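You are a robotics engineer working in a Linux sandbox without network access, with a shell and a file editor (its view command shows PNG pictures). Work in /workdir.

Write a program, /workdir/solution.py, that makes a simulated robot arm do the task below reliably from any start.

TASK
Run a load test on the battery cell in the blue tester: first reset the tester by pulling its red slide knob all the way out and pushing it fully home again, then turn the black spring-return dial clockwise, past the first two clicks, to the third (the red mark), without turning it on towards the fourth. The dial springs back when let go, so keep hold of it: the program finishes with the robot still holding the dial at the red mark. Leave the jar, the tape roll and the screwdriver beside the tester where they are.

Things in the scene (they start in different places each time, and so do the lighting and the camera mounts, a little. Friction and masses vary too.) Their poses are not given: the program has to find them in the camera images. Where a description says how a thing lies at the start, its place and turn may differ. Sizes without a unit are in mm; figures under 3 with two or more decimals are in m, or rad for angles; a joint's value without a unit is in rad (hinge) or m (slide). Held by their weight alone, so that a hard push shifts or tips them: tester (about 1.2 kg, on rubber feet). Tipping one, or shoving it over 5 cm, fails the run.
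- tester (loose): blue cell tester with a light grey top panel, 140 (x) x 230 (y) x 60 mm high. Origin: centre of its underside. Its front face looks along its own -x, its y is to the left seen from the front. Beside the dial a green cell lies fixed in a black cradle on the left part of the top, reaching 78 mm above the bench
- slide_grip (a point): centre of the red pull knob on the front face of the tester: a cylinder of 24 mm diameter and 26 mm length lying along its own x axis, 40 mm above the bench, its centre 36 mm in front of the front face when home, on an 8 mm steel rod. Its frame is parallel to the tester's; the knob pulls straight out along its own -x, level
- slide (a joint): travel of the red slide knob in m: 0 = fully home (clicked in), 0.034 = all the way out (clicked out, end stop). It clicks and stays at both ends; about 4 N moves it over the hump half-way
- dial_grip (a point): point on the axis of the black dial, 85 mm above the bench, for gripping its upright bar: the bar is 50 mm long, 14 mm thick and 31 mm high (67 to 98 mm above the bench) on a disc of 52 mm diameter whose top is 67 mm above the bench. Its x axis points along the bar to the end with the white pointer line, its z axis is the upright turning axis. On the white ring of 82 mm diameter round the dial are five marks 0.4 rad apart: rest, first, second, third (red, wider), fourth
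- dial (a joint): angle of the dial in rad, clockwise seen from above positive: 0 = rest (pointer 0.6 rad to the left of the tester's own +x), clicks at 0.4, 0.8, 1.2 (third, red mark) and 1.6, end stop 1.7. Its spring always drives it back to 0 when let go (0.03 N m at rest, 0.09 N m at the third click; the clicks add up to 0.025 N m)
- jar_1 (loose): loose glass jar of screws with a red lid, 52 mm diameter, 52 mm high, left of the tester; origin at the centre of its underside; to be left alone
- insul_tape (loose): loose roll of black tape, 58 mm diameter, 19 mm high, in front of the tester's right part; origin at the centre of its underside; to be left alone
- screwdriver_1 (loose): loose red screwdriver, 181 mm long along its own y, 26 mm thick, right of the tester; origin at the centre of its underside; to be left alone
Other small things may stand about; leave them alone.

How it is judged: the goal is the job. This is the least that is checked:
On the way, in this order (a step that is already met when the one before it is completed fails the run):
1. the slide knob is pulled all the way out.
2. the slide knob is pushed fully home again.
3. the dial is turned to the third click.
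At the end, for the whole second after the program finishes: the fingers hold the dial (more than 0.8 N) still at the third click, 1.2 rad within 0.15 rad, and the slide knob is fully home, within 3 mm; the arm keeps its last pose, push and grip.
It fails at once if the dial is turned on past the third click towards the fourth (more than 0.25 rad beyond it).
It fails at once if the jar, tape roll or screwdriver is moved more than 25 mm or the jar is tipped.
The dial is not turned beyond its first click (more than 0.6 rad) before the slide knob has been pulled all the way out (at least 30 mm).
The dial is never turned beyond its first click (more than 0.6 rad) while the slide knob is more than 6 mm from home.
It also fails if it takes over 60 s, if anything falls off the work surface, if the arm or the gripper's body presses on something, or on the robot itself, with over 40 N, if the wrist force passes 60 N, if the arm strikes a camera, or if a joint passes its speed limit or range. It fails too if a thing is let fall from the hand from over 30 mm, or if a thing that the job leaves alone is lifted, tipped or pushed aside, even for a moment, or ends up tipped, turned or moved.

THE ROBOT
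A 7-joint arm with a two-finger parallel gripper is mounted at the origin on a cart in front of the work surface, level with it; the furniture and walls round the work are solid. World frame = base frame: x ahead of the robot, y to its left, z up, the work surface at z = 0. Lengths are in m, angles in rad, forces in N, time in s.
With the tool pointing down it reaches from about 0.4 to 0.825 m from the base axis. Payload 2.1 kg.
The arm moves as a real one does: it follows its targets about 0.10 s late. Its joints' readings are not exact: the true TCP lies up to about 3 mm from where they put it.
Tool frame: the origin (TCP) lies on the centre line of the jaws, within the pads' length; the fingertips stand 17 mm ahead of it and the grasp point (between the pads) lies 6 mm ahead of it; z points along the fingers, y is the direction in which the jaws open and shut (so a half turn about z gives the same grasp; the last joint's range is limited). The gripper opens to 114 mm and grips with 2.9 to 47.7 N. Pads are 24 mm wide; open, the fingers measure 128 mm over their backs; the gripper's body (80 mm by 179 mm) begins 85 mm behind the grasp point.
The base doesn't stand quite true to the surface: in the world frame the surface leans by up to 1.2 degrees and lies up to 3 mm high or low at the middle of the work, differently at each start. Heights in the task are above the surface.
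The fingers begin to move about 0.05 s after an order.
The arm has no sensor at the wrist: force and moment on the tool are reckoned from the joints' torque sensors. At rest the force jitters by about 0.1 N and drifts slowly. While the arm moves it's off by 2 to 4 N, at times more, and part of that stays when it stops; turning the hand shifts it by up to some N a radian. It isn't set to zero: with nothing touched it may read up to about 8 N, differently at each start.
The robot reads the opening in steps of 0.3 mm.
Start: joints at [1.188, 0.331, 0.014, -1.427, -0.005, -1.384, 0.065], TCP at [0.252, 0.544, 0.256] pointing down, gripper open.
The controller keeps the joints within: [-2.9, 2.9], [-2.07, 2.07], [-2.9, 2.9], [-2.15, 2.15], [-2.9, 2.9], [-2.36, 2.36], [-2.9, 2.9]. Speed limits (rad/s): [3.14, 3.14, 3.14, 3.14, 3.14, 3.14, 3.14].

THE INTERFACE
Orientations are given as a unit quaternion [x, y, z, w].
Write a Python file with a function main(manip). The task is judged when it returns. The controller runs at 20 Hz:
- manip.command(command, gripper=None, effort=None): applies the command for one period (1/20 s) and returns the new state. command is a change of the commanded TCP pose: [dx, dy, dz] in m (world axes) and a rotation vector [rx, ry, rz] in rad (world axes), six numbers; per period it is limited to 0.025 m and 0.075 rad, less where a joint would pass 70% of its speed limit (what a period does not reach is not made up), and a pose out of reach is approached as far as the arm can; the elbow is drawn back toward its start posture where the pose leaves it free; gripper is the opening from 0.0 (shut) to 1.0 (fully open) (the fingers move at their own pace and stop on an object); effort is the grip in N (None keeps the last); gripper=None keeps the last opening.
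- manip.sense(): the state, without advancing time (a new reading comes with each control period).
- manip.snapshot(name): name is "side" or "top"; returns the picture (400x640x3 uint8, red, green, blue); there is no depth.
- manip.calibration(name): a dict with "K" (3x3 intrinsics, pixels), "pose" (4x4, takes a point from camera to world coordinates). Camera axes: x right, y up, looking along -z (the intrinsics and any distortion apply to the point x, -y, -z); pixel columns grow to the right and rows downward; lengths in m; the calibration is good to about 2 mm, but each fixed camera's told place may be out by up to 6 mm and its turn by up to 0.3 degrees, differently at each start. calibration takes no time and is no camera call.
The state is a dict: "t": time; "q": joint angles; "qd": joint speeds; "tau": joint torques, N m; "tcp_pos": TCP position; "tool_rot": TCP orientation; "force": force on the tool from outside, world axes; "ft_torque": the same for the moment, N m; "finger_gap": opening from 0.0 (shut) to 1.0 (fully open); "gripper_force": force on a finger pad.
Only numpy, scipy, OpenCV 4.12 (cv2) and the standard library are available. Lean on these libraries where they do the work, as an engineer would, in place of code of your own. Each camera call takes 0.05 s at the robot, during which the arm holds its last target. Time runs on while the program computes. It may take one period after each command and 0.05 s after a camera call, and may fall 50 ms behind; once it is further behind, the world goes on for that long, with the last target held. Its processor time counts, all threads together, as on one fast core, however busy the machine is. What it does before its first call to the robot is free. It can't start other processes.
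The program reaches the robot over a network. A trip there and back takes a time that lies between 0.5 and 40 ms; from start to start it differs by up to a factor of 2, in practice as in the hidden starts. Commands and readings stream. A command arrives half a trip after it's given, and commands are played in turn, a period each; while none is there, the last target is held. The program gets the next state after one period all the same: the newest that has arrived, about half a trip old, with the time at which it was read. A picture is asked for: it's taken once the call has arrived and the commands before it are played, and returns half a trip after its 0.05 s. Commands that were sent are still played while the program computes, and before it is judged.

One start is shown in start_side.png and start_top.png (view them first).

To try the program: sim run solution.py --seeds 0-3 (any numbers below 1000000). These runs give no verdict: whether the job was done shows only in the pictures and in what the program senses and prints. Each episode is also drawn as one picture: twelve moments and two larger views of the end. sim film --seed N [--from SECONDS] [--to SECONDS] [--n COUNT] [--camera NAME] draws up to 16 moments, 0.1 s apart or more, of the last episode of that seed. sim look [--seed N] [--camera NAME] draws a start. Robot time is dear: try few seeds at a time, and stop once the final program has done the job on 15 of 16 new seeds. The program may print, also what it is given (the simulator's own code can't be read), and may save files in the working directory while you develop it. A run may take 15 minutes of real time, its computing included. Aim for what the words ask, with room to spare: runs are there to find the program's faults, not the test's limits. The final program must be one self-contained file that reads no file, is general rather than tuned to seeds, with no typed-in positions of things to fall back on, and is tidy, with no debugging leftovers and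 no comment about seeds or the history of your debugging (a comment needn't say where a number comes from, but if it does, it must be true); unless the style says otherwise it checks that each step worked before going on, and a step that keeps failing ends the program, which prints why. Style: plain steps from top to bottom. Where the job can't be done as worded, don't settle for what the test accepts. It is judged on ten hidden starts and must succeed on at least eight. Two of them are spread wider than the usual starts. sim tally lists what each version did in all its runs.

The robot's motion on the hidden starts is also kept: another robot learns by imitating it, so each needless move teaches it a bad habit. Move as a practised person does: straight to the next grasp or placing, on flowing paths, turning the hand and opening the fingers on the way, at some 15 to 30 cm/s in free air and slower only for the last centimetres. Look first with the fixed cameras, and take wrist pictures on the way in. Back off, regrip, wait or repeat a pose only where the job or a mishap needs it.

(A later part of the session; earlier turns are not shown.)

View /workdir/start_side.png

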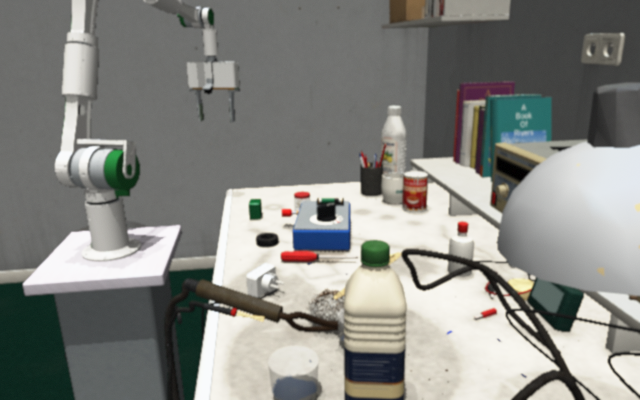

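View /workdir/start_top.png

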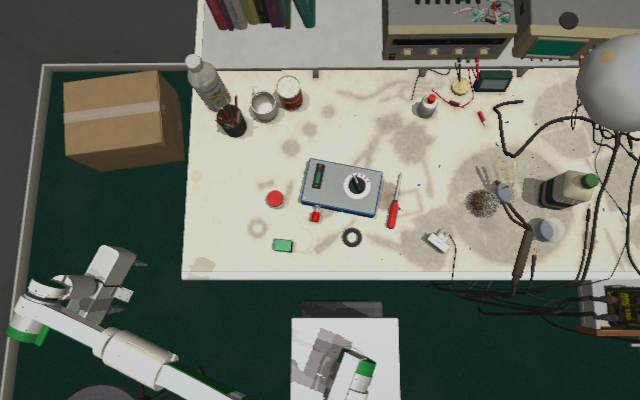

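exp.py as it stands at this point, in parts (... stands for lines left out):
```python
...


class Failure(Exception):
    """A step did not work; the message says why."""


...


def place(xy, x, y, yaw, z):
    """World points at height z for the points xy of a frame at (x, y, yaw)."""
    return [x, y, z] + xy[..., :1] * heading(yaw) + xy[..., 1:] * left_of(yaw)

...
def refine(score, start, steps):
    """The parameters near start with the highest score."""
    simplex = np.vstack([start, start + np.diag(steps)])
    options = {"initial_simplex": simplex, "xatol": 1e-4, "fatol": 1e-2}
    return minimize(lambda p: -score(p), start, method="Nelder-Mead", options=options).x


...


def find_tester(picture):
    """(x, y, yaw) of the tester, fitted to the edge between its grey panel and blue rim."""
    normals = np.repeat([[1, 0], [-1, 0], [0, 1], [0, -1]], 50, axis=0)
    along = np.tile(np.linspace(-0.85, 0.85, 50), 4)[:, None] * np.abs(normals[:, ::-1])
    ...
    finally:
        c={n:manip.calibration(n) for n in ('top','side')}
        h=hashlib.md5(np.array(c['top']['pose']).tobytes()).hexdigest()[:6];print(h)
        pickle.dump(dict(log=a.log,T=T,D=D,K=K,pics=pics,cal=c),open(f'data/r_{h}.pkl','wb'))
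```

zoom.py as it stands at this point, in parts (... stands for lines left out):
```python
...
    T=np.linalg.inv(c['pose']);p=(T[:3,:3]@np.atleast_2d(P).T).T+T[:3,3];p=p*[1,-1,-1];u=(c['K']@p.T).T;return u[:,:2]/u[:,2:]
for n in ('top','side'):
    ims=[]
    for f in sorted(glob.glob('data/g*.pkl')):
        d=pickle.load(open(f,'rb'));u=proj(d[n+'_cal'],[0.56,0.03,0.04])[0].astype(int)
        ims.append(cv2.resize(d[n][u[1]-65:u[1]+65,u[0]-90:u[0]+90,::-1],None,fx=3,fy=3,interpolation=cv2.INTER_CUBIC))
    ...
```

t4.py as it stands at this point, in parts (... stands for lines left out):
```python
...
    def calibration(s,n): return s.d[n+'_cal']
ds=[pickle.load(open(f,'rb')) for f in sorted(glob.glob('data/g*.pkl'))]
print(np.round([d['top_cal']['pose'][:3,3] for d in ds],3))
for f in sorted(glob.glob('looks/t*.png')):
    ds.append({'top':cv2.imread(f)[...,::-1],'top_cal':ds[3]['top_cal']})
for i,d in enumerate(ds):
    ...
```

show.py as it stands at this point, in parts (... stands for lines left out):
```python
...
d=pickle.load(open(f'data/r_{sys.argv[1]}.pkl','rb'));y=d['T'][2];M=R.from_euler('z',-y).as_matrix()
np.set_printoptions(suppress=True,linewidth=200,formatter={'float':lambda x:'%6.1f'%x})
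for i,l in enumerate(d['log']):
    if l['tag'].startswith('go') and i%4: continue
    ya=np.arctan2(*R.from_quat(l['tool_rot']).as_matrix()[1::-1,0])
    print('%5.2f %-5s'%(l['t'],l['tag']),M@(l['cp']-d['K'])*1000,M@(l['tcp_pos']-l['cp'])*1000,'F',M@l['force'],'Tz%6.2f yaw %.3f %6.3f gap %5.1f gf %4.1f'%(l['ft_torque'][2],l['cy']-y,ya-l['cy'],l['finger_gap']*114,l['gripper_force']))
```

```bash
cd /workdir; cat > solution.py <<'E'
"""Load test: reset the tester with its slide knob, then hold its dial at the third click."""

import cv2
import numpy as np
from scipy.interpolate import BPoly
from scipy.ndimage import gaussian_filter1d, map_coordinates
from scipy.optimize import least_squares, minimize
from scipy.spatial.transform import Rotation

# The tester (m, rad).
TESTER_HALF = np.array([0.070, 0.115])
PANEL_Z = 0.060
KNOB_Z = 0.040
KNOB_AHEAD = 0.036
KNOB_DIAMETER = 0.024
KNOB_LENGTH = 0.026
SLIDE_TRAVEL = 0.034
RING_RADIUS = 0.041
BAR_THICKNESS = 0.014
POINTER_AT_REST = 0.6
THIRD_CLICK = 1.2

# The robot (m, s).
PERIOD = 0.05
START_TCP = np.array([0.252, 0.544, 0.256])
FULL_OPENING = 0.114
GRASP_AHEAD = 0.006

# How the job is done (m, rad, s, N).
ATTEMPTS = 3
FREE_SPEED = 0.28
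TURN_SPEED = 1.2
FINGER_CLEARANCE = 0.018
KNOB_GRASP_Z = 0.039
DIAL_GRASP_Z = 0.087
OVERTRAVEL = 0.002        # takes up the arm's play at the slide's end stops
LIGHT_GRIP = 2.9
FIRM_GRIP = 15.0
COMPLIANCE = 0.0003       # m per N by which the hand yields while it holds something
DOWNWARD_PRESS = 1.5      # keeps the tester on its feet
BUMP_FORCE = 15.0

UP = np.array([0.0, 0.0, 1.0])


class Failure(Exception):
    """A step did not work; the message says why."""


def heading(yaw):
    return np.array([np.cos(yaw), np.sin(yaw), 0.0])


def left_of(yaw):
    return heading(yaw + np.pi / 2)


def place(xy, x, y, yaw, z):
    """World points at height z for the points xy of a frame at (x, y, yaw)."""
    return [x, y, z] + xy[..., :1] * heading(yaw) + xy[..., 1:] * left_of(yaw)


def grid(xs, ys):
    return np.stack(np.meshgrid(xs, ys, indexing="ij"), axis=-1)


def ease(fraction):
    fraction = np.clip(fraction, 0.0, 1.0)
    return fraction ** 2 * (3 - 2 * fraction)


def eased_steps(duration):
    """Progress from 0 to 1, one value a period, starting and ending gently."""
    return ease(np.linspace(0, 1, round(duration / PERIOD) + 1)[1:])


# ---------------------------------------------------------------- seeing

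class Picture:
    """A fresh camera picture whose colour channels can be read at world points."""

    def __init__(self, manip, name):
        r, g, b = cv2.split(manip.snapshot(name).astype(np.float32))
        self.grey = (r + g + b) / 3
        self.blue = (b - (r + g) / 2) / (self.grey + 30)
        self.red = (r - np.maximum(g, b)) / (r + 30)
        calibration = manip.calibration(name)
        pose = np.asarray(calibration["pose"])
        self.origin = pose[:3, 3]
        self.matrix = np.asarray(calibration["K"]) @ np.diag([1, -1, -1]) @ pose[:3, :3].T

    def read(self, channel, points):
        p = (points - self.origin) @ self.matrix.T
        return map_coordinates(channel, [p[..., 1] / p[..., 2], p[..., 0] / p[..., 2]], order=1)

    def locate(self, pixels, z):
        rays = np.c_[pixels, np.ones(len(pixels))] @ np.linalg.inv(self.matrix).T
        return self.origin + rays * (z - self.origin[2]) / rays[:, 2:]


def outline_tester(top):
    """Rough (x, y, yaw) of the tester: the thin blue outline that is nearest its size."""
    stripes = cv2.morphologyEx(top.blue, cv2.MORPH_TOPHAT, np.ones((9, 9)))
    boxes = []
    for level in (0.06, 0.09, 0.13, 0.18):
        mask = (stripes > level).astype(np.uint8)
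        for contour in cv2.findContours(mask, cv2.RETR_LIST, cv2.CHAIN_APPROX_NONE)[0]:
            if len(contour) > 100:
                outline = top.locate(contour[:, 0], PANEL_Z)[:, :2].astype(np.float32)
                centre, size, angle = cv2.minAreaRect(outline)
                yaw = np.radians(angle + (90 if size[0] > size[1] else 0))
                misfit = np.linalg.norm(np.sort(size) - 2 * TESTER_HALF)
                boxes.append((misfit, *centre, (yaw + np.pi / 2) % np.pi - np.pi / 2))
    if not boxes or min(boxes)[0] > 0.05:
        raise Failure("no blue outline of the tester's size in the top picture")
    return np.array(min(boxes)[1:])


def find_tester(top):
    """(x, y, yaw) of the tester, fitted to the edge between its grey panel and blue rim."""
    normals = np.repeat([[1, 0], [-1, 0], [0, 1], [0, -1]], 50, axis=0)
    stations = normals + np.tile(np.linspace(-0.85, 0.85, 50), 4)[:, None] * np.abs(normals[:, ::-1])
    blue = np.minimum(top.blue, 0.4)

    def misses(box, edges):
        offsets = edges - [box[0], box[1], 0]
        local = np.c_[offsets @ heading(box[2]), offsets @ left_of(box[2])]
        return (local * normals).sum(axis=1) - np.abs(normals) @ box[3:]

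    box = np.r_[outline_tester(top), TESTER_HALF - 0.004]
    for reach in (0.022, 0.008):
        across = np.arange(-reach, reach, 0.00025)[:, None] * normals[:, None]
        scans = place((stations * box[3:])[:, None] + across, *box[:3], PANEL_Z)
        rise = gaussian_filter1d(top.read(blue, scans), 5, order=1)
        edges = scans[np.arange(len(scans)), rise.argmax(axis=1)]
        box = least_squares(misses, box, loss="soft_l1", f_scale=0.001, args=(edges,)).x
    if np.mean(np.abs(misses(box, edges)) < 0.002) < 0.6:
        raise Failure("the tester's panel is not clear in the top picture")
    return box[:3]


def find_dial(top, tester):
    """The grasp point on the dial's axis, from the outer edge of the white ring."""
    angles = np.linspace(0, 2 * np.pi, 72, endpoint=False)
    spokes = np.c_[np.cos(angles), np.sin(angles)]

    def contrast(centres):
        white, grey = (top.read(top.grey, place(centres[..., None, :] + radius * spokes, *tester, PANEL_Z))
                       for radius in (RING_RADIUS - 0.002, RING_RADIUS + 0.002))
        return np.clip((white - grey) / (grey + 30), -0.05, 0.3).mean(axis=-1)

    centres = grid(*(np.arange(-h, h, 0.003) for h in TESTER_HALF - RING_RADIUS)).reshape(-1, 2)
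    best = centres[contrast(centres).argmax()]
    options = {"initial_simplex": best + [[0, 0], [0.001, 0], [0, 0.001]], "xatol": 1e-4}
    centre = minimize(lambda c: -contrast(c), best, method="Nelder-Mead", options=options).x
    if contrast(centre) < 0.04:
        raise Failure("the dial's white ring is not clear in the top picture")
    return place(centre, *tester, DIAL_GRASP_Z)


def red_patch(picture, points):
    """Centre of the knob-sized red patch on a 1 mm grid of world points, or None."""
    red = picture.read(picture.red, points)
    count, labels = cv2.connectedComponents((red > 0.2).astype(np.uint8))
    patches = []
    for label in range(1, count):
        patch = (labels == label) & (red > red[labels == label].max() / 2)
        size = patch.sum() * 1e-6 / (KNOB_DIAMETER * KNOB_LENGTH)
        if 0.7 < size < 1.5:
            patches.append((abs(size - 1), *points[patch].mean(axis=0)))
    return np.array(min(patches)[1:]) if patches else None


def knob_from_top(top, tester):
    """The knob's centre as seen before the tester's front face, or None."""
    ahead = -TESTER_HALF[0] - np.arange(0.010, 0.100, 0.001)
    across = np.arange(-TESTER_HALF[1], TESTER_HALF[1], 0.001)
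    return red_patch(top, place(grid(ahead, across), *tester, KNOB_Z))


def knob_from_side(side, expected):
    """The knob's centre, moved level and across the line of sight to where it is seen, or None."""
    across = np.cross(expected - side.origin, UP)
    across /= np.linalg.norm(across)
    window = grid(np.arange(-0.06, 0.06, 0.001), np.arange(-0.03, 0.03, 0.001))
    seen = red_patch(side, expected + window[..., :1] * across + window[..., 1:] * UP)
    return None if seen is None else np.r_[seen[:2], expected[2]]


class Scene:
    """Where the tester, its knob and its dial are, from both fixed cameras."""

    def __init__(self, manip):
        top, side = Picture(manip, "top"), Picture(manip, "side")
        self.tester = find_tester(top)
        self.yaw = self.tester[2]
        self.inward = heading(self.yaw)
        knob = knob_from_top(top, self.tester)
        if knob is None:
            raise Failure("the red knob is not in the top picture")
        before_face = (self.tester[:2] - knob[:2]) @ self.inward[:2] - TESTER_HALF[0]
        self.slide = SLIDE_TRAVEL if before_face > KNOB_AHEAD + SLIDE_TRAVEL / 2 else 0.0
        self.home_from_top = knob + self.slide * self.inward

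        # Each camera's mounting is a little out, so where both see the knob, split the difference.
        second_opinion = knob_from_side(side, knob)
        shift = np.zeros(3)
        if second_opinion is not None and np.linalg.norm(second_opinion - knob) < 0.02:
            shift = (second_opinion - knob) / 2
        self.home_from_side = self.home_from_top + 2 * shift
        self.knob = np.r_[knob[:2], KNOB_GRASP_Z] + shift
        self.dial = find_dial(top, self.tester) + shift

    def knob_seen_out(self, manip):
        """Whether the first camera that has a view of the knob shows it away from home."""
        home, seen = self.home_from_top, knob_from_top(Picture(manip, "top"), self.tester)
        if seen is None:
            home, seen = self.home_from_side, knob_from_side(Picture(manip, "side"), self.home_from_side)
        return seen is not None and (home - seen) @ self.inward > 0.010


# ---------------------------------------------------------------- moving

class Arm:
    """Moves the grasp point. The hand points down, turned by yaw and leaning forward by lean."""

    def __init__(self, manip):
        self.manip = manip
        self.state = manip.sense()
        self.rotation = Rotation.from_quat(self.state["tool_rot"])
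        self.yaw, self.lean = self.measured_yaw, 0.0
        # Commands add up from the start pose, which the first reading misses by a few mm.
        reading = np.array(self.state["tcp_pos"])
        self.tcp = START_TCP if np.linalg.norm(reading - START_TCP) < 0.015 else reading
        self.target = self.tcp + self.rotation.apply([0, 0, GRASP_AHEAD])
        self.free_force = self.force

    @property
    def position(self):
        return self.state["tcp_pos"] + Rotation.from_quat(self.state["tool_rot"]).apply([0, 0, GRASP_AHEAD])

    @property
    def measured_yaw(self):
        x, y, _ = Rotation.from_quat(self.state["tool_rot"]).apply([1, 0, 0])
        return np.arctan2(y, x)

    @property
    def force(self):
        return np.array(self.state["force"])

    @property
    def gap(self):
        return self.state["finger_gap"] * FULL_OPENING

    def holds(self, width):
        return abs(self.gap - width) < 0.002 and self.state["gripper_force"] > 1.0

    def step(self, target, yaw=None, lean=None, gap=None, effort=None):
        """Command one period."""
        self.target = target
        self.yaw = self.yaw if yaw is None else yaw
        self.lean = self.lean if lean is None else lean
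        rotation = Rotation.from_euler("xyz", [np.pi, self.lean, self.yaw])
        tcp = target - rotation.apply([0, 0, GRASP_AHEAD])
        command = np.r_[tcp - self.tcp, (rotation * self.rotation.inv()).as_rotvec()]
        self.state = self.manip.command(command, None if gap is None else gap / FULL_OPENING, effort)
        self.tcp, self.rotation = tcp, rotation

    def yielding(self, target, axes):
        """The target, giving way along the given axes to whatever the fingers touch."""
        axes = np.atleast_2d(axes)
        push = np.clip(self.force - self.free_force - DOWNWARD_PRESS * UP, -8.0, 8.0)
        return target + axes.T @ axes @ (self.position + COMPLIANCE * push - target)

    def glide(self, controls, yaw, lean, gap):
        """Follow a Bezier curve through free air, turning the hand on the way and ending slowly."""
        path = BPoly(np.array([self.target, *controls])[:, None], [0, 1])(np.linspace(0, 1, 400))
        pieces = np.linalg.norm(np.diff(path, axis=0), axis=1)
        gone = np.cumsum(pieces) - pieces / 2
        speed = np.minimum(np.sqrt(np.minimum(1.6 * gone, 0.45 * (pieces.sum() - gone))), FREE_SPEED)
        times = np.r_[0, np.cumsum(pieces / speed)]
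        turning_share = 0.8
        duration = max(times[-1], 1.5 * abs(yaw - self.yaw) / TURN_SPEED / turning_share)
        start, change = np.array([self.yaw, self.lean]), np.array([yaw - self.yaw, lean - self.lean])
        support = self.force[2]
        for fraction in np.linspace(0, 1, int(duration / PERIOD) + 2)[1:]:
            target = np.array([np.interp(fraction * times[-1], times, column) for column in path.T])
            self.step(target, *(start + change * ease(fraction / turning_share)), gap=gap)
            if self.force[2] - support > BUMP_FORCE:
                raise Failure("the hand came down on something")

    def grasp(self, width, name):
        """Close lightly, letting the first finger to touch centre the hand, then grip firmly."""
        readings = []
        for _ in range(3):
            self.step(self.target, gap=0.0, effort=LIGHT_GRIP)
            readings.append(self.force)
        self.free_force = np.mean(readings, axis=0)
        for _ in range(40):
            self.step(self.yielding(self.target, left_of(self.yaw)))
            if self.gap < width + 0.001 and self.state["gripper_force"] > 1.0:
                break
        for _ in range(2):
            self.step(self.yielding(self.target, [left_of(self.yaw), UP]), effort=FIRM_GRIP)
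        if not self.holds(width):
            raise Failure(f"the fingers closed to {self.gap * 1000:.0f} mm and not on the {name}")

    def release(self, gap):
        """Open the fingers until they are clear of what they held."""
        clear = min(self.gap + 0.006, gap - 0.002)
        for _ in range(10):
            self.step(self.yielding(self.target, np.eye(3)), gap=gap)
            if self.gap > clear:
                break


# ---------------------------------------------------------------- the job

def stroke_slide(arm, scene, end, distance, name):
    """Move the held knob along its rod to the end stop at end, distance being signed."""
    start, axes = arm.target, [left_of(scene.yaw), UP]
    goal = end + np.sign(distance) * OVERTRAVEL * scene.inward
    for progress in np.r_[eased_steps(0.9), np.ones(12)]:
        arm.step(arm.yielding(start + progress * (goal - start), axes))
        short = (goal - arm.position) @ scene.inward * np.sign(distance)
        if progress == 1 and short < 0.001:
            break
    if not arm.holds(KNOB_DIAMETER):
        raise Failure(f"the knob slipped from the fingers on its way {name}")
    if short > OVERTRAVEL + 0.001:
        raise Failure(f"the knob stuck {(short - OVERTRAVEL) * 1000:.0f} mm short on its way {name}")


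def reset_tester(arm, scene):
    """Pull the knob all the way out and push it home again."""
    # Close to the base, leaning the hand forward keeps the wrist within reach.
    nearest = np.linalg.norm((scene.knob + (scene.slide - SLIDE_TRAVEL) * scene.inward)[:2])
    lean = np.clip((0.45 - nearest) / 0.3, 0.0, 0.3)
    opening = KNOB_DIAMETER + 2 * FINGER_CLEARANCE
    arm.glide([scene.knob + 0.19 * UP, scene.knob + 0.11 * UP, scene.knob], scene.yaw, lean, opening)
    arm.grasp(KNOB_DIAMETER, "knob")

    home = arm.position + scene.slide * scene.inward
    stroke_slide(arm, scene, home - SLIDE_TRAVEL * scene.inward, -1, "out")
    stroke_slide(arm, scene, home, 1, "home")

    # Centred on the knob, the hand shows how far to the side the cameras were out.
    sideways = left_of(scene.yaw)
    scene.dial += sideways * ((arm.position - scene.knob) @ sideways)
    arm.release(BAR_THICKNESS + 2 * FINGER_CLEARANCE)


def turn_dial(arm, scene):
    """Take the dial by its bar, turn it to the third click and keep hold of it."""
    rest = scene.yaw + POINTER_AT_REST
    opening = BAR_THICKNESS + 2 * FINGER_CLEARANCE
    arm.glide([arm.target + 0.125 * UP, scene.dial + 0.085 * UP, scene.dial], rest, 0.0, opening)
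    if scene.knob_seen_out(arm.manip):
        raise Failure("the knob did not stay home")
    arm.grasp(BAR_THICKNESS, "dial's bar")

    for progress in np.r_[eased_steps(1.5 * THIRD_CLICK / TURN_SPEED), np.ones(8)]:
        arm.step(arm.yielding(arm.target, np.eye(3)), yaw=rest - progress * THIRD_CLICK)
        if not arm.holds(BAR_THICKNESS):
            raise Failure("the dial's bar slipped in the fingers")
    turned = rest - arm.measured_yaw
    if abs(turned - THIRD_CLICK) > 0.06:
        raise Failure(f"the dial stopped at {turned:.2f} rad")
    print(f"Holding the dial at {turned:.2f} rad with {arm.state['gripper_force']:.0f} N.")


def withdraw(arm, lookout, yaw):
    """After a mishap: let go and lift the arm out of the cameras' view of the tester."""
    opening = KNOB_DIAMETER + 2 * FINGER_CLEARANCE
    arm.release(opening)
    above = np.r_[arm.target[:2], lookout[2]]
    arm.glide([above, above, lookout], yaw, 0.0, opening)


def main(manip):
    arm = Arm(manip)
    lookout, lookout_yaw = arm.target, arm.yaw
    for attempt in range(1, ATTEMPTS + 1):
        try:
            if np.linalg.norm(arm.target - lookout) > 0.01:
                withdraw(arm, lookout, lookout_yaw)
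            scene = Scene(manip)
            reset_tester(arm, scene)
            turn_dial(arm, scene)
            return
        except Failure as failure:
            print(f"Attempt {attempt} failed: {failure}.")
    print("Giving up: the load test was not done.")
E
cat > t6.py <<'E'
from solution import *
import pickle,glob
np.set_printoptions(suppress=True,precision=1,linewidth=200)
class M:
    def __init__(s,d): s.d=d
    def snapshot(s,n): return s.d[n]
    def calibration(s,n): return s.d[n+'_cal']
ds=[pickle.load(open(f,'rb')) for f in sorted(glob.glob('data/g*.pkl'))]
for d in ds:
    s=Scene(M(d));print((s.home_from_side-s.home_from_top)*1000,s.slide)
r=[]
for f in sorted(glob.glob('looks/t*.png')):
    p=Picture(M({'top':cv2.imread(f)[...,::-1],'top_cal':ds[3]['top_cal']}),'top')
    T=find_tester(p);K=knob_from_top(p,T);D=find_dial(p,T)
    if K is None: print(f,'none');continue
    r.append([(K-D)@heading(T[2])*1000,(K-D)@left_of(T[2])*1000])
print(np.min(r,0),np.max(r,0),len(r))
E
python3 t6.py
cat > harness.py <<'E'

_main=main
def main(manip):
    import pickle,hashlib,sys
    log=[];S={};pics={}
    st=Arm.step
    def step(self,*a,**k):
        st(self,*a,**k);S['arm']=self
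        log.append(dict(self.state,cp=self.target,pos=self.position,cy=self.yaw,f0=self.free_force,tag=sys._getframe(1).f_code.co_name[:6]))
    Arm.step=step
    si=Scene.__init__
    def init(self,m):
        si(self,m);S.setdefault('s',self);S.setdefault('D',self.dial.copy())
    Scene.__init__=init
    _main(manip)
    a=S['arm'];s=S['s'];t=a.state['t'];n=len(log);hy=a.measured_yaw
    for _ in range(20): a.step(a.target)
    pics['e']=[manip.snapshot(n) for n in ('top','side')]
    withdraw(a,np.array([.3,.45,.25]),a.yaw)
    s2=Scene(manip);R=Rotation.from_euler('z',-s.yaw)
    c={n:manip.calibration(n) for n in ('top','side')}
    h=hashlib.md5(np.array(c['top']['pose']).tobytes()).hexdigest()[:6]
    np.set_printoptions(suppress=True,precision=1)
    print(h,'t %.1f'%t,'yaw %.2f'%s.yaw,'side',(s.home_from_side-s.home_from_top)*1000,'tester moved',R.apply(np.r_[(s2.tester-s.tester)[:2],0])*1000,'%.3f'%(s2.yaw-s.yaw),'knob',R.apply(s2.home_from_top-s.home_from_top)*1000,s2.slide,'dial %.3f'%(s2.yaw+.6-hy),'q4min %.2f'%min(l['q'][3] for l in log[:n]))
    pickle.dump(dict(log=log[:n+20],T=s.tester,D=S['D'],K=s.knob,pics=pics,cal=c),open(f'data/r_{h}.pkl','wb'))
E
sed -i "s/l\['tcp_pos'\]-l\['cp'\]/l['pos']-l['cp']/; s/M@l\['force'\]/M@(l['force']-l['f0'])/; s/startswith('go')/startswith('gl')/" show.py
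cat solution.py harness.py > exp.py; sim run exp.py --seeds 0-1; python3 show.py d4c734 | cut -c1-150
```

```text
[-6.1  1.1  0. ] 0.0
[ 9.4 -0.7  0. ] 0.0
[-7.1  1.2  0. ] 0.0
[ 4.3 -0.6  0. ] 0.0
[0. 0. 0.] 0.0
[ 2.4 -0.2  0. ] 0.0
[ 2.7 -0.2  0. ] 0.0
[-7.2  0.6  0. ] 0.0
[-117.5  103.6] [-112.1  107.1] 60
seed 0: ran (17.75 s)
  peaks (forces smoothed over 0.04 s; joint_speed as a share of its limit): {'wrist_N': 8.71, 'joint_speed': 0.35}
  printed:
    Holding the dial at 1.20 rad with 15 N.
    2823d8 t 11.4 yaw -0.48 side [-6.1  1.1  0. ] tester moved [-0. -0.  0.] -0.000 knob [-0.3 -0.1  0. ] 0.0 dial 1.199 q4min -1.81
seed 1: ran (16.86 s)
  peaks (forces smoothed over 0.04 s; joint_speed as a share of its limit): {'wrist_N': 9.84, 'joint_speed': 0.36}
  printed:
    Holding the dial at 1.20 rad with 15 N.
    d4c734 t 10.9 yaw 0.01 side [ 9.4 -0.7  0. ] tester moved [-1.1  2.3  0. ] -0.012 knob [-0.3  3.2  0. ] 0.0 dial 1.188 q4min -1.97
seed 0 drawn, picture: /workdir/pics/film_12_0.png
seed 1 drawn, picture: /workdir/pics/film_12_1.png
2 run
 0.21 glide [-238.1  423.2  210.9] [  -4.7    5.9   -3.2] F [  -0.4    0.1   -0.7] Tz -0.14 yaw 1.129  0.002 gap 114.0 gf  0.0
 0.41 glide [-224.4  398.8  209.6] [ -12.9   22.5   -0.8] F [  -2.1    3.9    0.9] Tz  0.11 yaw 1.094  0.028 gap  97.1 gf  0.0
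 0.61 glide [-198.3  352.4  206.5] [ -17.0   31.5    1.4] F [   1.6    1.9    0.3] Tz -0.19 yaw 1.020  0.048 gap  70.1 gf  0.0
 0.81 glide [-171.1  304.1  202.4] [ -16.0   31.1    2.7] F [  -1.7    2.0    0.3] Tz  0.03 yaw 0.914  0.065 gap  60.3 gf  0.0
 1.01 glide [-144.0  255.9  197.0] [ -15.8   30.3    3.3] F [  -2.9   -0.2    0.0] Tz -0.09 yaw 0.787  0.077 gap  60.0 gf  0.0
 1.21 glide [-117.0  207.9  189.9] [ -15.7   29.6    4.2] F [  -2.6    1.0    0.8] Tz -0.07 yaw 0.646  0.084 gap  60.0 gf  0.0
 1.41 glide [ -90.1  160.2  180.4] [ -15.7   29.3    5.7] F [  -3.0    0.4   -0.4] Tz -0.15 yaw 0.500  0.086 gap  60.0 gf  0.0
 1.61 glide [ -63.7  113.1  167.3] [ -15.6   28.6    9.7] F [  -3.8    2.2   -0.0] Tz -0.07 yaw 0.358  0.082 gap  60.0 gf  0.0
 1.81 glide [ -38.2   67.8  147.8] [ -16.2   26.8   14.4] F [  -6.2    1.7    0.2] Tz -0.15 yaw 0.228  0.074 gap  60.0 gf  0.0
 2.01 glide [ -17.0   30.2  119.1] [ -13.4   20.8   20.2] F [  -5.0    1.6    0.8] Tz -0.16 yaw 0.120  0.059 gap  60.0 gf  0.0
 2.21 glide [  -5.1    9.0   83.8] [  -6.9    9.0   23.7] F [  -4.2    1.3    1.3] Tz -0.25 yaw 0.042  0.036 gap  60.0 gf  0.0
 2.41 glide [  -1.0    1.8   50.5] [  -1.7   -0.2   21.7] F [  -6.4    2.9    0.9] Tz -0.17 yaw 0.003  0.009 gap  60.0 gf  0.0
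 2.61 glide [  -0.1    0.2   25.1] [  -0.2   -2.8   16.7] F [  -6.3    1.2    0.6] Tz -0.34 yaw -0.000 -0.010 gap  60.0 gf  0.0
 2.81 glide [  -0.0    0.0    8.4] [   0.2   -1.2   10.0] F [  -5.5    1.2    1.4] Tz -0.30 yaw -0.000 -0.006 gap  60.0 gf  0.0
 3.01 glide [  -0.0    0.0    0.7] [  -0.3    1.6    3.7] F [  -6.9    0.8    1.9] Tz -0.39 yaw -0.000 -0.000 gap  60.0 gf  0.0
 3.11 grasp [   0.0    0.0    0.0] [  -0.2    1.4    1.0] F [  -6.4    1.2    1.1] Tz -0.32 yaw -0.000 -0.000 gap  60.0 gf  0.0
 3.16 grasp [   0.0    0.0    0.0] [  -0.2    1.2    0.1] F [  -5.4    1.6    1.0] Tz -0.26 yaw -0.000 -0.001 gap  59.4 gf  0.0
 3.21 grasp [   0.0    0.0    0.0] [  -0.1    1.0   -0.3] F [  -5.4    1.3    1.5] Tz -0.29 yaw -0.000 -0.001 gap  55.4 gf  0.0
 3.26 grasp [  -0.0    1.0    0.0] [  -0.1   -0.2   -0.7] F [   0.5    0.2   -0.1] Tz -0.27 yaw -0.000 -0.001 gap  49.7 gf  0.0
 3.31 grasp [   0.0    0.9    0.0] [  -0.1   -0.2   -1.0] F [  -0.4    0.0    0.1] Tz -0.30 yaw -0.000 -0.002 gap  43.1 gf  0.0
 3.36 grasp [  -0.0    0.7    0.0] [  -0.2    0.2   -1.2] F [  -0.7    0.9    0.0] Tz -0.29 yaw -0.000 -0.002 gap  36.5 gf  1.0
 3.41 grasp [  -0.0    1.1    0.0] [  -0.3   -3.3   -1.3] F [  -0.0   -3.6    0.9] Tz -0.27 yaw -0.000  0.010 gap  29.9 gf  1.7
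 3.46 grasp [  -0.0   -3.3    0.0] [   0.0   -1.0   -1.4] F [  -0.9   -1.4    2.2] Tz -0.21 yaw -0.000  0.002 gap  24.1 gf  2.5
 3.51 grasp [  -0.0   -4.7   -1.2] [   0.0    0.5   -0.2] F [  -0.2   -0.4    1.1] Tz -0.12 yaw -0.000  0.002 gap  23.8 gf 15.0
 3.56 grasp [  -0.0   -4.3   -1.5] [   0.1    0.3    0.1] F [   1.0    0.3    1.1] Tz -0.10 yaw -0.000  0.002 gap  23.8 gf 15.0
 3.61 stroke [  -0.3   -3.9   -1.6] [   0.4   -0.1    0.0] F [   0.2    1.7    4.2] Tz -0.02 yaw -0.000  0.000 gap  23.8 gf 15.0
 3.66 stroke [  -1.2   -3.5   -0.8] [   1.3   -0.5   -0.8] F [  -0.5    1.2    4.7] Tz -0.03 yaw -0.000 -0.001 gap  23.8 gf 15.0
 3.71 stroke [  -2.7   -3.7   -0.6] [   2.7   -0.4   -0.9] F [   0.2    1.2    2.3] Tz -0.09 yaw -0.000  0.001 gap  23.8 gf 15.0
 3.76 stroke [  -4.5   -3.7   -1.3] [   4.6   -0.4   -0.1] F [   1.3    1.5   -1.5] Tz -0.09 yaw -0.000  0.002 gap  23.8 gf 15.0
 3.81 stroke [  -6.8   -3.6   -2.3] [   6.8   -0.4    0.9] F [   0.7    1.9   -1.0] Tz -0.04 yaw -0.000  0.002 gap  23.8 gf 15.0
 3.86 stroke [  -9.3   -3.5   -2.2] [   9.1   -0.6    0.7] F [   1.9    0.7    0.9] Tz -0.12 yaw -0.000  0.001 gap  23.8 gf 15.0
 3.91 stroke [ -12.1   -3.8   -1.7] [  10.0   -0.2    0.1] F [   2.1    0.3    4.8] Tz -0.15 yaw -0.000  0.000 gap  23.8 gf 15.0
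 3.96 stroke [ -15.0   -3.9   -0.6] [  11.0   -0.1   -0.9] F [   3.7   -0.1    3.2] Tz -0.16 yaw -0.000 -0.000 gap  23.8 gf 15.0
 4.01 stroke [ -18.0   -4.0   -1.0] [  11.1    0.0   -0.4] F [   3.9   -0.0   -0.2] Tz -0.18 yaw -0.000 -0.001 gap  23.8 gf 15.0
 4.06 stroke [ -20.9   -4.0   -1.9] [  10.4    0.0    0.6] F [   4.5   -0.1   -1.8] Tz -0.17 yaw -0.000 -0.001 gap  23.8 gf 15.0
 4.11 stroke [ -23.8   -4.1   -2.3] [   9.1    0.0    0.9] F [   5.0    0.8    0.9] Tz -0.04 yaw -0.000 -0.001 gap  23.8 gf 15.0
 4.16 stroke [ -26.6   -3.8   -1.5] [   7.7   -0.2    0.1] F [   1.6   -0.4    6.1] Tz -0.15 yaw -0.000 -0.001 gap  23.8 gf 15.0
 4.21 stroke [ -29.1   -4.1   -0.1] [   4.0    0.1   -1.5] F [  -1.8   -1.5    7.3] Tz -0.24 yaw -0.000 -0.001 gap  23.8 gf 15.0
 4.26 stroke [ -31.4   -4.5    0.2] [   2.4    0.5   -1.6] F [  -0.2   -3.5    6.9] Tz -0.29 yaw -0.000  0.000 gap  23.8 gf 15.0
 4.31 stroke [ -33.3   -5.0    0.2] [   1.8    1.0   -1.2] F [   0.3   -0.2    1.9] Tz -0.13 yaw -0.000 -0.001 gap  23.8 gf 15.0
 4.36 stroke [ -34.7   -4.1   -0.9] [   1.2    0.1   -0.0] F [  -0.4    0.4   -0.9] Tz -0.14 yaw -0.000 -0.001 gap  23.8 gf 15.0
 4.41 stroke [ -35.6   -3.9   -1.7] [   1.7   -0.1    0.7] F [  -0.2   -0.6    0.0] Tz -0.20 yaw -0.000 -0.000 gap  23.8 gf 15.0
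 4.46 stroke [ -35.9   -4.2   -1.4] [   2.0    0.2    0.3] F [   0.1   -2.1    2.7] Tz -0.29 yaw -0.000 -0.000 gap  23.8 gf 15.0
 4.51 stroke [ -35.9   -4.6   -0.8] [   1.9    0.6   -0.5] F [   0.4   -1.9    2.8] Tz -0.30 yaw -0.000 -0.001 gap  23.8 gf 15.0
 4.56 stroke [ -35.9   -4.6   -0.9] [   1.9    0.6   -0.4] F [   1.3   -1.4    1.8] Tz -0.25 yaw -0.000 -0.001 gap  23.8 gf 15.0
 4.61 stroke [ -35.9   -4.4   -1.2] [   2.0    0.4    0.1] F [   1.5   -1.4    0.6] Tz -0.27 yaw -0.000 -0.001 gap  23.8 gf 15.0
 4.66 stroke [ -35.9   -4.4   -1.3] [   2.0    0.4    0.2] F [   1.7   -1.4    0.8] Tz -0.28 yaw -0.000 -0.001 gap  23.8 gf 15.0
 4.71 stroke [ -35.9   -4.5   -1.3] [   2.0    0.4    0.2] F [   1.9   -1.7    1.1] Tz -0.27 yaw -0.000 -0.001 gap  23.8 gf 15.0
 4.76 stroke [ -35.9   -4.5   -1.2] [   1.9    0.5    0.1] F [   2.1   -1.7    1.7] Tz -0.26 yaw -0.000 -0.001 gap  23.8 gf 15.0
 4.81 stroke [ -35.9   -4.5   -1.0] [   1.9    0.5   -0.1] F [   2.4   -1.7    2.0] Tz -0.25 yaw -0.000 -0.001 gap  23.8 gf 15.0
 4.86 stroke [ -35.9   -4.5   -1.0] [   1.9    0.5   -0.2] F [   2.9   -2.1    2.0] Tz -0.28 yaw -0.000 -0.001 gap  23.8 gf 15.0
 4.91 stroke [ -35.9   -4.6   -1.0] [   1.9    0.6   -0.2] F [   3.2   -2.4    1.9] Tz -0.28 yaw -0.000 -0.001 gap  23.8 gf 15.0
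 4.96 stroke [ -35.9   -4.7   -1.0] [   1.9    0.7   -0.1] F [   3.6   -2.7    1.5] Tz -0.30 yaw -0.000 -0.001 gap  23.8 gf 15.0
 5.01 stroke [ -35.9   -4.8   -1.1] [   1.9    0.8    0.0] F [   4.0   -2.6    1.3] Tz -0.31 yaw -0.000 -0.001 gap  23.8 gf 15.0
 5.06 stroke [ -35.9   -4.8   -1.1] [   1.9    0.8    0.0] F [   4.5   -2.4    1.6] Tz -0.28 yaw -0.000 -0.001 gap  23.8 gf 15.0
 5.11 stroke [ -35.6   -4.7   -1.1] [   1.5    0.7   -0.1] F [   4.8   -2.3    1.8] Tz -0.27 yaw -0.000 -0.001 gap  23.8 gf 15.0
 5.16 stroke [ -34.6   -4.7   -1.1] [   0.5    0.7   -0.1] F [   5.2   -2.0    2.0] Tz -0.25 yaw -0.000 -0.001 gap  23.8 gf 15.0
 5.21 stroke [ -33.1   -4.6   -1.0] [  -1.0    0.6   -0.2] F [   5.4   -1.8    2.2] Tz -0.23 yaw -0.000 -0.001 gap  23.8 gf 15.0
 5.26 stroke [ -31.1   -4.5   -1.0] [  -3.0    0.5   -0.3] F [   5.3   -1.0    2.0] Tz -0.19 yaw -0.000 -0.001 gap  23.8 gf 15.0
 5.31 stroke [ -28.7   -4.3   -1.1] [  -5.3    0.3    0.1] F [   4.1   -0.6    2.0] Tz -0.18 yaw -0.000 -0.002 gap  23.8 gf 15.0
 5.36 stroke [ -26.1   -4.2   -0.9] [  -7.9    0.2   -0.2] F [   1.7   -1.0    4.3] Tz -0.23 yaw -0.000 -0.002 gap  23.8 gf 15.0
 5.41 stroke [ -23.1   -4.3   -0.3] [ -10.9    0.3   -1.0] F [  -0.0   -1.5    6.8] Tz -0.25 yaw -0.000 -0.001 gap  23.8 gf 15.0
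 5.46 stroke [ -20.1   -4.5    0.3] [ -13.7    0.5   -1.5] F [  -1.9   -2.3    7.1] Tz -0.30 yaw -0.000 -0.001 gap  23.8 gf 15.0
 5.51 stroke [ -16.9   -4.7    0.5] [ -15.0    0.7   -1.6] F [  -2.4   -2.0    5.1] Tz -0.29 yaw -0.000 -0.001 gap  23.8 gf 15.0
 5.56 stroke [ -13.8   -4.6   -0.0] [ -16.3    0.6   -1.1] F [  -3.2   -1.3    4.6] Tz -0.24 yaw -0.000 -0.001 gap  23.8 gf 15.0
 5.61 stroke [ -10.7   -4.4   -0.2] [ -17.3    0.4   -1.0] F [  -6.0   -1.3    4.9] Tz -0.28 yaw -0.000 -0.001 gap  23.8 gf 15.0
 5.66 stroke [  -7.8   -4.4   -0.1] [ -17.5    0.4   -1.2] F [  -6.3   -1.2    7.0] Tz -0.28 yaw -0.000 -0.001 gap  23.8 gf 15.0
 5.71 stroke [  -5.1   -4.4    0.4] [ -16.7    0.4   -1.7] F [  -4.8   -2.3    5.8] Tz -0.35 yaw -0.000 -0.001 gap  23.8 gf 15.0
 5.76 stroke [  -2.7   -4.7   -0.0] [ -15.1    0.7   -1.3] F [  -2.2   -2.9    4.7] Tz -0.36 yaw -0.000 -0.001 gap  23.8 gf 15.0
 5.81 stroke [  -0.7   -4.9   -0.3] [ -12.8    0.8   -0.9] F [  -1.9   -2.5    0.7] Tz -0.37 yaw -0.000 -0.002 gap  23.8 gf 15.0
 5.86 stroke [   0.8   -4.8   -1.5] [  -7.4    0.8    0.3] F [   3.0   -2.3   -3.4] Tz -0.36 yaw -0.000 -0.002 gap  23.8 gf 15.0
 5.91 stroke [   1.7   -4.7   -2.7] [  -6.2    0.7    1.3] F [  -1.3    0.4    1.4] Tz -0.16 yaw -0.000 -0.002 gap  23.8 gf 15.0
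 5.96 stroke [   2.1   -3.9   -1.5] [  -4.1   -0.1   -0.2] F [  -2.1   -0.7    4.7] Tz -0.27 yaw -0.000 -0.001 gap  23.8 gf 15.0
 6.01 stroke [   2.1   -4.2   -0.7] [  -2.4    0.2   -1.0] F [  -3.2   -0.6    6.4] Tz -0.30 yaw -0.000 -0.002 gap  23.8 gf 15.0
 6.06 stroke [   2.1   -4.2   -0.2] [  -2.0    0.2   -1.3] F [  -1.8   -1.7    3.8] Tz -0.29 yaw -0.000 -0.001 gap  23.8 gf 15.0
 6.11 stroke [   2.1   -4.5   -0.9] [  -2.0    0.5   -0.7] F [  -2.0   -1.1    3.3] Tz -0.27 yaw -0.000 -0.002 gap  23.8 gf 15.0
 6.16 stroke [   2.1   -4.3   -1.0] [  -2.0    0.3   -0.6] F [  -2.2   -1.1    3.6] Tz -0.28 yaw -0.000 -0.002 gap  23.8 gf 15.0
 6.21 stroke [   2.1   -4.3   -0.9] [  -2.0    0.3   -0.7] F [  -2.6   -0.9    4.7] Tz -0.28 yaw -0.000 -0.002 gap  23.8 gf 15.0
 6.26 stroke [   2.1   -4.3   -0.7] [  -2.0    0.3   -1.0] F [  -2.8   -0.7    5.2] Tz -0.28 yaw -0.000 -0.001 gap  23.8 gf 15.0
 6.31 stroke [   2.1   -4.2   -0.5] [  -2.1    0.2   -1.1] F [  -2.9   -0.8    5.7] Tz -0.28 yaw -0.000 -0.001 gap  23.8 gf 15.0
 6.36 stroke [   2.1   -4.2   -0.4] [  -2.1    0.2   -1.3] F [  -3.0   -0.7    6.0] Tz -0.29 yaw -0.000 -0.001 gap  23.8 gf 15.0
 6.41 stroke [   2.1   -4.2   -0.3] [  -2.1    0.2   -1.4] F [  -3.3   -0.8    6.7] Tz -0.29 yaw -0.000 -0.001 gap  23.8 gf 15.0
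 6.46 stroke [   2.1   -4.3   -0.2] [  -2.1    0.2   -1.6] F [  -3.2   -0.6    6.7] Tz -0.28 yaw -0.000 -0.001 gap  23.8 gf 15.0
 6.51 stroke [   2.1   -4.2   -0.1] [  -2.1    0.2   -1.6] F [  -2.6   -0.9    6.2] Tz -0.28 yaw -0.000 -0.001 gap  23.8 gf 15.0
 6.56 stroke [   2.1   -4.3   -0.3] [  -2.1    0.3   -1.4] F [  -2.4   -0.7    5.4] Tz -0.25 yaw -0.000 -0.001 gap  23.8 gf 15.0
 6.61 releas [  -0.7   -4.2   -0.5] [   0.7    0.2   -1.2] F [  -2.4   -0.7    5.1] Tz -0.26 yaw -0.000 -0.001 gap  23.8 gf 15.0
 6.66 releas [  -0.7   -4.2   -0.6] [   0.7    0.2   -1.0] F [  -2.5   -1.2    0.8] Tz -0.34 yaw -0.000 -0.004 gap  24.4 gf  0.5
 6.71 releas [  -0.7   -4.4   -1.8] [   0.4    2.3   -0.8] F [  -1.7   -0.6   -0.7] Tz -0.41 yaw -0.000 -0.010 gap  28.4 gf  0.2
 6.76 releas [  -0.8   -2.2   -3.2] [  -1.5    0.8    0.2] F [  -0.2   -2.5   -0.5] Tz -0.52 yaw -0.000 -0.014 gap  34.2 gf  0.0
 6.81 glide [  -0.8   -2.2   -1.6] [  -3.3    1.6   -2.0] F [   1.1   -0.2    0.1] Tz -0.26 yaw 0.002 -0.009 gap  40.5 gf  0.0
 7.01 glide [   1.2   -4.0   23.4] [  -4.3    3.1  -20.9] F [   0.7   -1.0   -2.5] Tz -0.35 yaw 0.053 -0.042 gap  50.0 gf  0.0
 7.21 glide [  17.3  -18.7   69.3] [ -15.8   11.8  -30.6] F [  -2.0   -0.8   -1.5] Tz -0.38 yaw 0.154 -0.070 gap  50.0 gf  0.0
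 7.41 glide [  47.6  -46.4   97.5] [ -21.8   18.9  -16.2] F [  -1.1    0.0   -1.0] Tz -0.20 yaw 0.280 -0.084 gap  50.0 gf  0.0
 7.61 glide [  78.0  -74.2  102.2] [ -20.5   17.7   -0.1] F [   0.4    0.5   -2.6] Tz -0.09 yaw 0.410 -0.085 gap  50.0 gf  0.0
 7.81 glide [ 100.6  -94.8   90.4] [ -14.8   11.8    9.4] F [   1.6   -0.5   -0.1] Tz -0.15 yaw 0.521 -0.067 gap  50.0 gf  0.0
 8.01 glide [ 111.9 -105.2   71.4] [  -6.7    4.3   12.6] F [   3.2   -0.6   -0.4] Tz -0.14 yaw 0.589 -0.040 gap  50.0 gf  0.0
 8.21 glide [ 115.1 -108.0   56.0] [  -1.8    0.5   10.1] F [   3.0   -0.1   -0.3] Tz -0.08 yaw 0.600 -0.007 gap  50.0 gf  0.0
 8.41 glide [ 115.5 -108.4   48.6] [   1.7    0.6    5.0] F [   2.8   -0.3   -0.3] Tz -0.09 yaw 0.600 -0.002 gap  50.0 gf  0.0
 8.59 grasp [ 115.5 -108.4   48.0] [  -0.7    0.6    0.3] F [   3.5   -1.2    0.3] Tz -0.19 yaw 0.600 -0.001 gap  50.0 gf  0.0
 8.64 grasp [ 115.5 -108.4   48.0] [  -0.6    0.6    0.0] F [   2.7   -1.1    0.3] Tz -0.16 yaw 0.600 -0.001 gap  49.4 gf  0.0
 8.69 grasp [ 115.5 -108.4   48.0] [  -0.3    0.6   -0.0] F [   2.7   -1.3    0.3] Tz -0.17 yaw 0.600 -0.001 gap  45.4 gf  0.0
 8.74 grasp [ 115.0 -107.8   48.0] [   0.2    0.1   -0.2] F [   0.1    0.0   -0.1] Tz -0.17 yaw 0.600 -0.001 gap  39.6 gf  0.0
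 8.79 grasp [ 115.1 -107.8   48.0] [   0.2    0.1   -0.3] F [  -0.1    0.6    0.1] Tz -0.12 yaw 0.600 -0.001 gap  33.0 gf  0.0
 8.84 grasp [ 115.0 -107.7   48.0] [   0.1    0.1   -0.6] F [  -0.3   -0.3    0.6] Tz -0.18 yaw 0.600 -0.001 gap  26.4 gf  0.0
 8.89 grasp [ 115.0 -107.7   48.0] [  -0.0    0.4   -0.9] F [  -0.5   -0.1    0.9] Tz -0.15 yaw 0.600 -0.001 gap  19.8 gf  0.0
 8.94 grasp [ 114.8 -107.3   48.0] [   1.7   -1.8   -0.8] F [  -0.0   -0.8   -1.6] Tz -0.05 yaw 0.600  0.002 gap  14.4 gf  3.0
 8.99 grasp [ 116.2 -109.5   46.3] [   0.2    0.4    0.9] F [  -0.1   -0.4   -1.2] Tz -0.08 yaw 0.600 -0.002 gap  14.1 gf 14.9
 9.04 grasp [ 116.2 -109.4   46.4] [   0.3    0.3    0.8] F [  -0.1   -0.6   -0.6] Tz -0.09 yaw 0.600 -0.001 gap  14.1 gf 14.9
 9.09 turn_d [ 116.4 -109.3   46.5] [   0.0    0.1    0.6] F [   0.4   -0.8    3.1] Tz -0.16 yaw 0.596  0.001 gap  14.1 gf 14.9
 9.14 turn_d [ 116.5 -109.4   47.6] [  -0.1    0.2   -0.5] F [  -0.0   -0.7    4.3] Tz -0.18 yaw 0.585  0.012 gap  14.1 gf 14.9
 9.19 turn_d [ 116.4 -109.4   47.9] [   0.0    0.2   -0.8] F [   0.1   -0.7    4.6] Tz -0.14 yaw 0.566  0.027 gap  14.1 gf 14.9
 9.24 turn_d [ 116.4 -109.4   48.0] [  -0.0    0.2   -0.9] F [   0.4   -0.3    2.4] Tz -0.11 yaw 0.542  0.043 gap  14.1 gf 14.9
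 9.29 turn_d [ 116.5 -109.3   47.4] [  -0.1    0.1   -0.3] F [  -0.5    1.6    1.5] Tz  0.06 yaw 0.511  0.059 gap  14.1 gf 14.9
 9.34 turn_d [ 116.3 -108.7   47.1] [   0.1   -0.5   -0.0] F [  -0.5    0.4    2.9] Tz -0.02 yaw 0.475  0.073 gap  14.1 gf 14.9
 9.39 turn_d [ 116.2 -109.1   47.5] [   0.1   -0.1   -0.4] F [  -0.9   -0.3    2.7] Tz -0.09 yaw 0.434  0.086 gap  14.1 gf 14.9
 9.44 turn_d [ 116.1 -109.3   47.5] [   0.3    0.1   -0.4] F [   0.1   -1.5    3.6] Tz -0.22 yaw 0.390  0.098 gap  14.1 gf 14.9
 9.49 turn_d [ 116.4 -109.6   47.7] [  -0.0    0.4   -0.6] F [   0.6   -0.7    2.5] Tz -0.18 yaw 0.341  0.109 gap  14.1 gf 14.9
 9.54 turn_d [ 116.6 -109.4   47.4] [  -0.2    0.2   -0.3] F [  -1.2    1.1    3.4] Tz -0.03 yaw 0.289  0.117 gap  14.1 gf 14.9
 9.59 turn_d [ 116.0 -108.9   47.6] [   0.4   -0.3   -0.6] F [  -0.9    1.2    3.7] Tz -0.07 yaw 0.234  0.124 gap  14.1 gf 14.9
 9.64 turn_d [ 116.1 -108.8   47.7] [   0.3   -0.4   -0.7] F [  -1.2   -0.5    3.3] Tz -0.22 yaw 0.178  0.131 gap  14.1 gf 14.9
 9.69 turn_d [ 116.0 -109.4   47.6] [   0.4    0.2   -0.5] F [  -0.2    1.0    3.3] Tz -0.10 yaw 0.119  0.136 gap  14.1 gf 14.9
 9.74 turn_d [ 116.3 -108.9   47.6] [   0.0   -0.3   -0.6] F [  -2.4   -0.0    3.7] Tz -0.19 yaw 0.060  0.141 gap  14.1 gf 14.9
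 9.79 turn_d [ 115.7 -109.2   47.7] [   0.7    0.0   -0.7] F [  -4.2   -1.0    2.3] Tz -0.31 yaw -0.000  0.144 gap  14.1 gf 14.9
 9.84 turn_d [ 115.1 -109.5   47.3] [   1.3    0.3   -0.3] F [  -2.7    0.2    1.8] Tz -0.21 yaw -0.060  0.146 gap  14.1 gf 15.0
 9.89 turn_d [ 115.5 -109.2   47.1] [   0.8   -0.1   -0.1] F [  -3.8    1.3    1.5] Tz -0.19 yaw -0.119  0.146 gap  14.1 gf 14.9
 9.94 turn_d [ 115.2 -108.8   47.0] [   1.1   -0.4   -0.0] F [  -3.8   -0.2    2.5] Tz -0.37 yaw -0.178  0.144 gap  14.1 gf 14.9
 9.99 turn_d [ 115.2 -109.3   47.3] [   1.1    0.1   -0.3] F [  -3.9    0.4    2.3] Tz -0.36 yaw -0.234  0.141 gap  14.1 gf 15.0
10.04 turn_d [ 115.1 -109.1   47.2] [   1.2   -0.1   -0.2] F [  -2.6    0.4    4.8] Tz -0.33 yaw -0.289  0.138 gap  14.1 gf 15.0
10.09 turn_d [ 115.5 -109.1   48.0] [   0.8   -0.1   -1.0] F [  -3.1    1.2    2.9] Tz -0.31 yaw -0.341  0.134 gap  14.1 gf 15.0
10.14 turn_d [ 115.4 -108.9   47.4] [   0.9   -0.4   -0.4] F [  -2.4    0.9    3.6] Tz -0.29 yaw -0.390  0.128 gap  14.1 gf 15.0
10.19 turn_d [ 115.6 -109.0   47.6] [   0.7   -0.3   -0.6] F [  -1.7    2.5    2.7] Tz -0.18 yaw -0.434  0.120 gap  14.1 gf 15.0
10.24 turn_d [ 115.8 -108.5   47.4] [   0.5   -0.7   -0.4] F [  -4.8    1.8    1.9] Tz -0.40 yaw -0.475  0.111 gap  14.1 gf 15.0
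10.29 turn_d [ 114.9 -108.7   47.1] [   1.4   -0.6   -0.1] F [  -4.2    2.2    2.3] Tz -0.36 yaw -0.511  0.101 gap  14.1 gf 15.0
10.34 turn_d [ 115.1 -108.6   47.2] [   1.3   -0.7   -0.3] F [  -4.5    2.0    3.9] Tz -0.43 yaw -0.542  0.089 gap  14.1 gf 15.0
10.39 turn_d [ 115.0 -108.6   47.7] [   1.3   -0.6   -0.7] F [  -4.5    2.3    3.5] Tz -0.45 yaw -0.566  0.076 gap  14.1 gf 15.0
10.44 turn_d [ 115.0 -108.6   47.6] [   1.3   -0.7   -0.6] F [  -3.8    3.2    3.9] Tz -0.38 yaw -0.585  0.062 gap  14.1 gf 15.0
10.49 turn_d [ 115.2 -108.3   47.7] [   1.1   -1.0   -0.7] F [  -3.2    4.4    3.6] Tz -0.29 yaw -0.596  0.046 gap  14.1 gf 15.0
10.54 turn_d [ 115.3 -107.9   47.6] [   1.0   -1.3   -0.6] F [  -4.5    4.2    1.0] Tz -0.39 yaw -0.600  0.030 gap  14.1 gf 15.0
10.59 turn_d [ 114.9 -108.0   46.8] [   1.3   -1.3    0.2] F [  -3.4    3.6    0.5] Tz -0.38 yaw -0.600  0.015 gap  14.1 gf 15.0
10.64 turn_d [ 115.3 -108.2   46.7] [   1.0   -1.1    0.3] F [  -3.3    3.2    0.6] Tz -0.40 yaw -0.600  0.006 gap  14.1 gf 15.0
10.69 turn_d [ 115.3 -108.3   46.7] [   1.0   -0.9    0.2] F [  -3.7    3.2    2.4] Tz -0.40 yaw -0.600  0.003 gap  14.1 gf 15.0
10.74 turn_d [ 115.2 -108.3   47.2] [   1.1   -0.9   -0.3] F [  -3.6    2.6    5.0] Tz -0.40 yaw -0.600  0.001 gap  14.1 gf 15.0
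10.79 turn_d [ 115.2 -108.4   48.0] [   1.1   -0.8   -1.1] F [  -4.3    3.1    7.6] Tz -0.40 yaw -0.600  0.000 gap  14.1 gf 15.0
10.84 turn_d [ 115.1 -108.3   48.7] [   1.3   -0.9   -1.8] F [  -4.0    3.1    7.0] Tz -0.36 yaw -0.600  0.000 gap  14.1 gf 15.0
10.89 turn_d [ 115.1 -108.3   48.5] [   1.2   -0.9   -1.6] F [  -3.8    3.1    4.8] Tz -0.35 yaw -0.600  0.000 gap  14.1 gf 15.0
10.94 turn_d [ 115.2 -108.3   47.9] [   1.2   -0.9   -1.0] F [  -4.0    2.8    2.5] Tz -0.37 yaw -0.600  0.000 gap  14.1 gf 15.0
10.99 main  [ 115.2 -108.3   47.9] [   1.2   -0.9   -1.0] F [  -3.9    2.7    2.9] Tz -0.35 yaw -0.600  0.000 gap  14.1 gf 15.0
11.04 main  [ 115.2 -108.3   47.9] [   1.2   -0.9   -1.0] F [  -4.1    2.6    2.3] Tz -0.33 yaw -0.600  0.000 gap  14.1 gf 15.0
11.09 main  [ 115.2 -108.3   47.9] [   1.2   -0.9   -0.9] F [  -4.1    2.5    2.3] Tz -0.33 yaw -0.600 -0.000 gap  14.1 gf 15.0
11.14 main  [ 115.2 -108.3   47.9] [   1.2   -0.9   -0.9] F [  -3.9    2.2    1.8] Tz -0.34 yaw -0.600 -0.001 gap  14.1 gf 15.0
11.19 main  [ 115.2 -108.3   47.9] [   1.2   -0.9   -0.9] F [  -3.5    2.0    1.7] Tz -0.33 yaw -0.600 -0.001 gap  14.1 gf 15.0
11.24 main  [ 115.2 -108.3   47.9] [   1.1   -0.9   -0.9] F [  -3.4    1.4    0.7] Tz -0.38 yaw -0.600 -0.001 gap  14.1 gf 15.0
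11.29 main  [ 115.2 -108.3   47.9] [   1.1   -0.9   -0.9] F [  -2.8    0.8    0.2] Tz -0.39 yaw -0.600 -0.002 gap  14.1 gf 15.0
11.34 main  [ 115.2 -108.3   47.9] [   1.1   -0.9   -0.9] F [  -2.5    1.0   -0.2] Tz -0.37 yaw -0.600 -0.002 gap  14.1 gf 15.0
11.39 main  [ 115.2 -108.3   47.9] [   1.1   -0.9   -0.9] F [  -1.7    0.8   -0.6] Tz -0.35 yaw -0.600 -0.002 gap  14.1 gf 15.0
11.44 main  [ 115.2 -108.3   47.9] [   1.1   -0.9   -0.9] F [  -1.5    0.3   -1.1] Tz -0.37 yaw -0.600 -0.002 gap  14.1 gf 15.0
11.49 main  [ 115.2 -108.3   47.9] [   1.1   -0.9   -0.9] F [  -1.0    0.1   -1.5] Tz -0.36 yaw -0.600 -0.002 gap  14.1 gf 15.0
11.54 main  [ 115.2 -108.3   47.9] [   1.0   -0.9   -0.9] F [  -1.1    0.4   -1.8] Tz -0.37 yaw -0.600 -0.003 gap  14.1 gf 15.0
11.59 main  [ 115.2 -108.3   47.9] [   0.8   -0.7   -0.9] F [  -1.4    0.4   -1.6] Tz -0.34 yaw -0.600 -0.003 gap  14.1 gf 15.0
11.64 main  [ 115.2 -108.3   47.9] [   0.7   -0.6   -0.9] F [  -1.3    0.1   -2.0] Tz -0.37 yaw -0.600 -0.003 gap  14.1 gf 15.0
11.69 main  [ 115.2 -108.3   47.9] [   0.5   -0.5   -0.9] F [  -1.8   -0.3   -2.5] Tz -0.40 yaw -0.600 -0.003 gap  14.1 gf 15.0
11.74 main  [ 115.2 -108.3   47.9] [   0.4   -0.3   -0.9] F [  -1.4   -0.0   -2.8] Tz -0.36 yaw -0.600 -0.002 gap  14.1 gf 15.0
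11.79 main  [ 115.2 -108.3   47.9] [   0.2   -0.2   -0.9] F [  -2.2   -0.2   -3.1] Tz -0.42 yaw -0.600 -0.002 gap  14.1 gf 15.0
11.84 main  [ 115.2 -108.3   47.9] [   0.1   -0.1   -0.8] F [  -2.4   -1.2   -2.9] Tz -0.46 yaw -0.600 -0.002 gap  14.1 gf 15.0
11.89 main  [ 115.2 -108.3   47.9] [   0.0    0.0   -0.8] F [  -2.0   -0.9   -3.3] Tz -0.44 yaw -0.600 -0.002 gap  14.1 gf 15.0
11.94 main  [ 115.2 -108.3   47.9] [  -0.1    0.1   -0.8] F [  -2.3   -1.2   -3.2] Tz -0.45 yaw -0.600 -0.002 gap  14.1 gf 15.0
```

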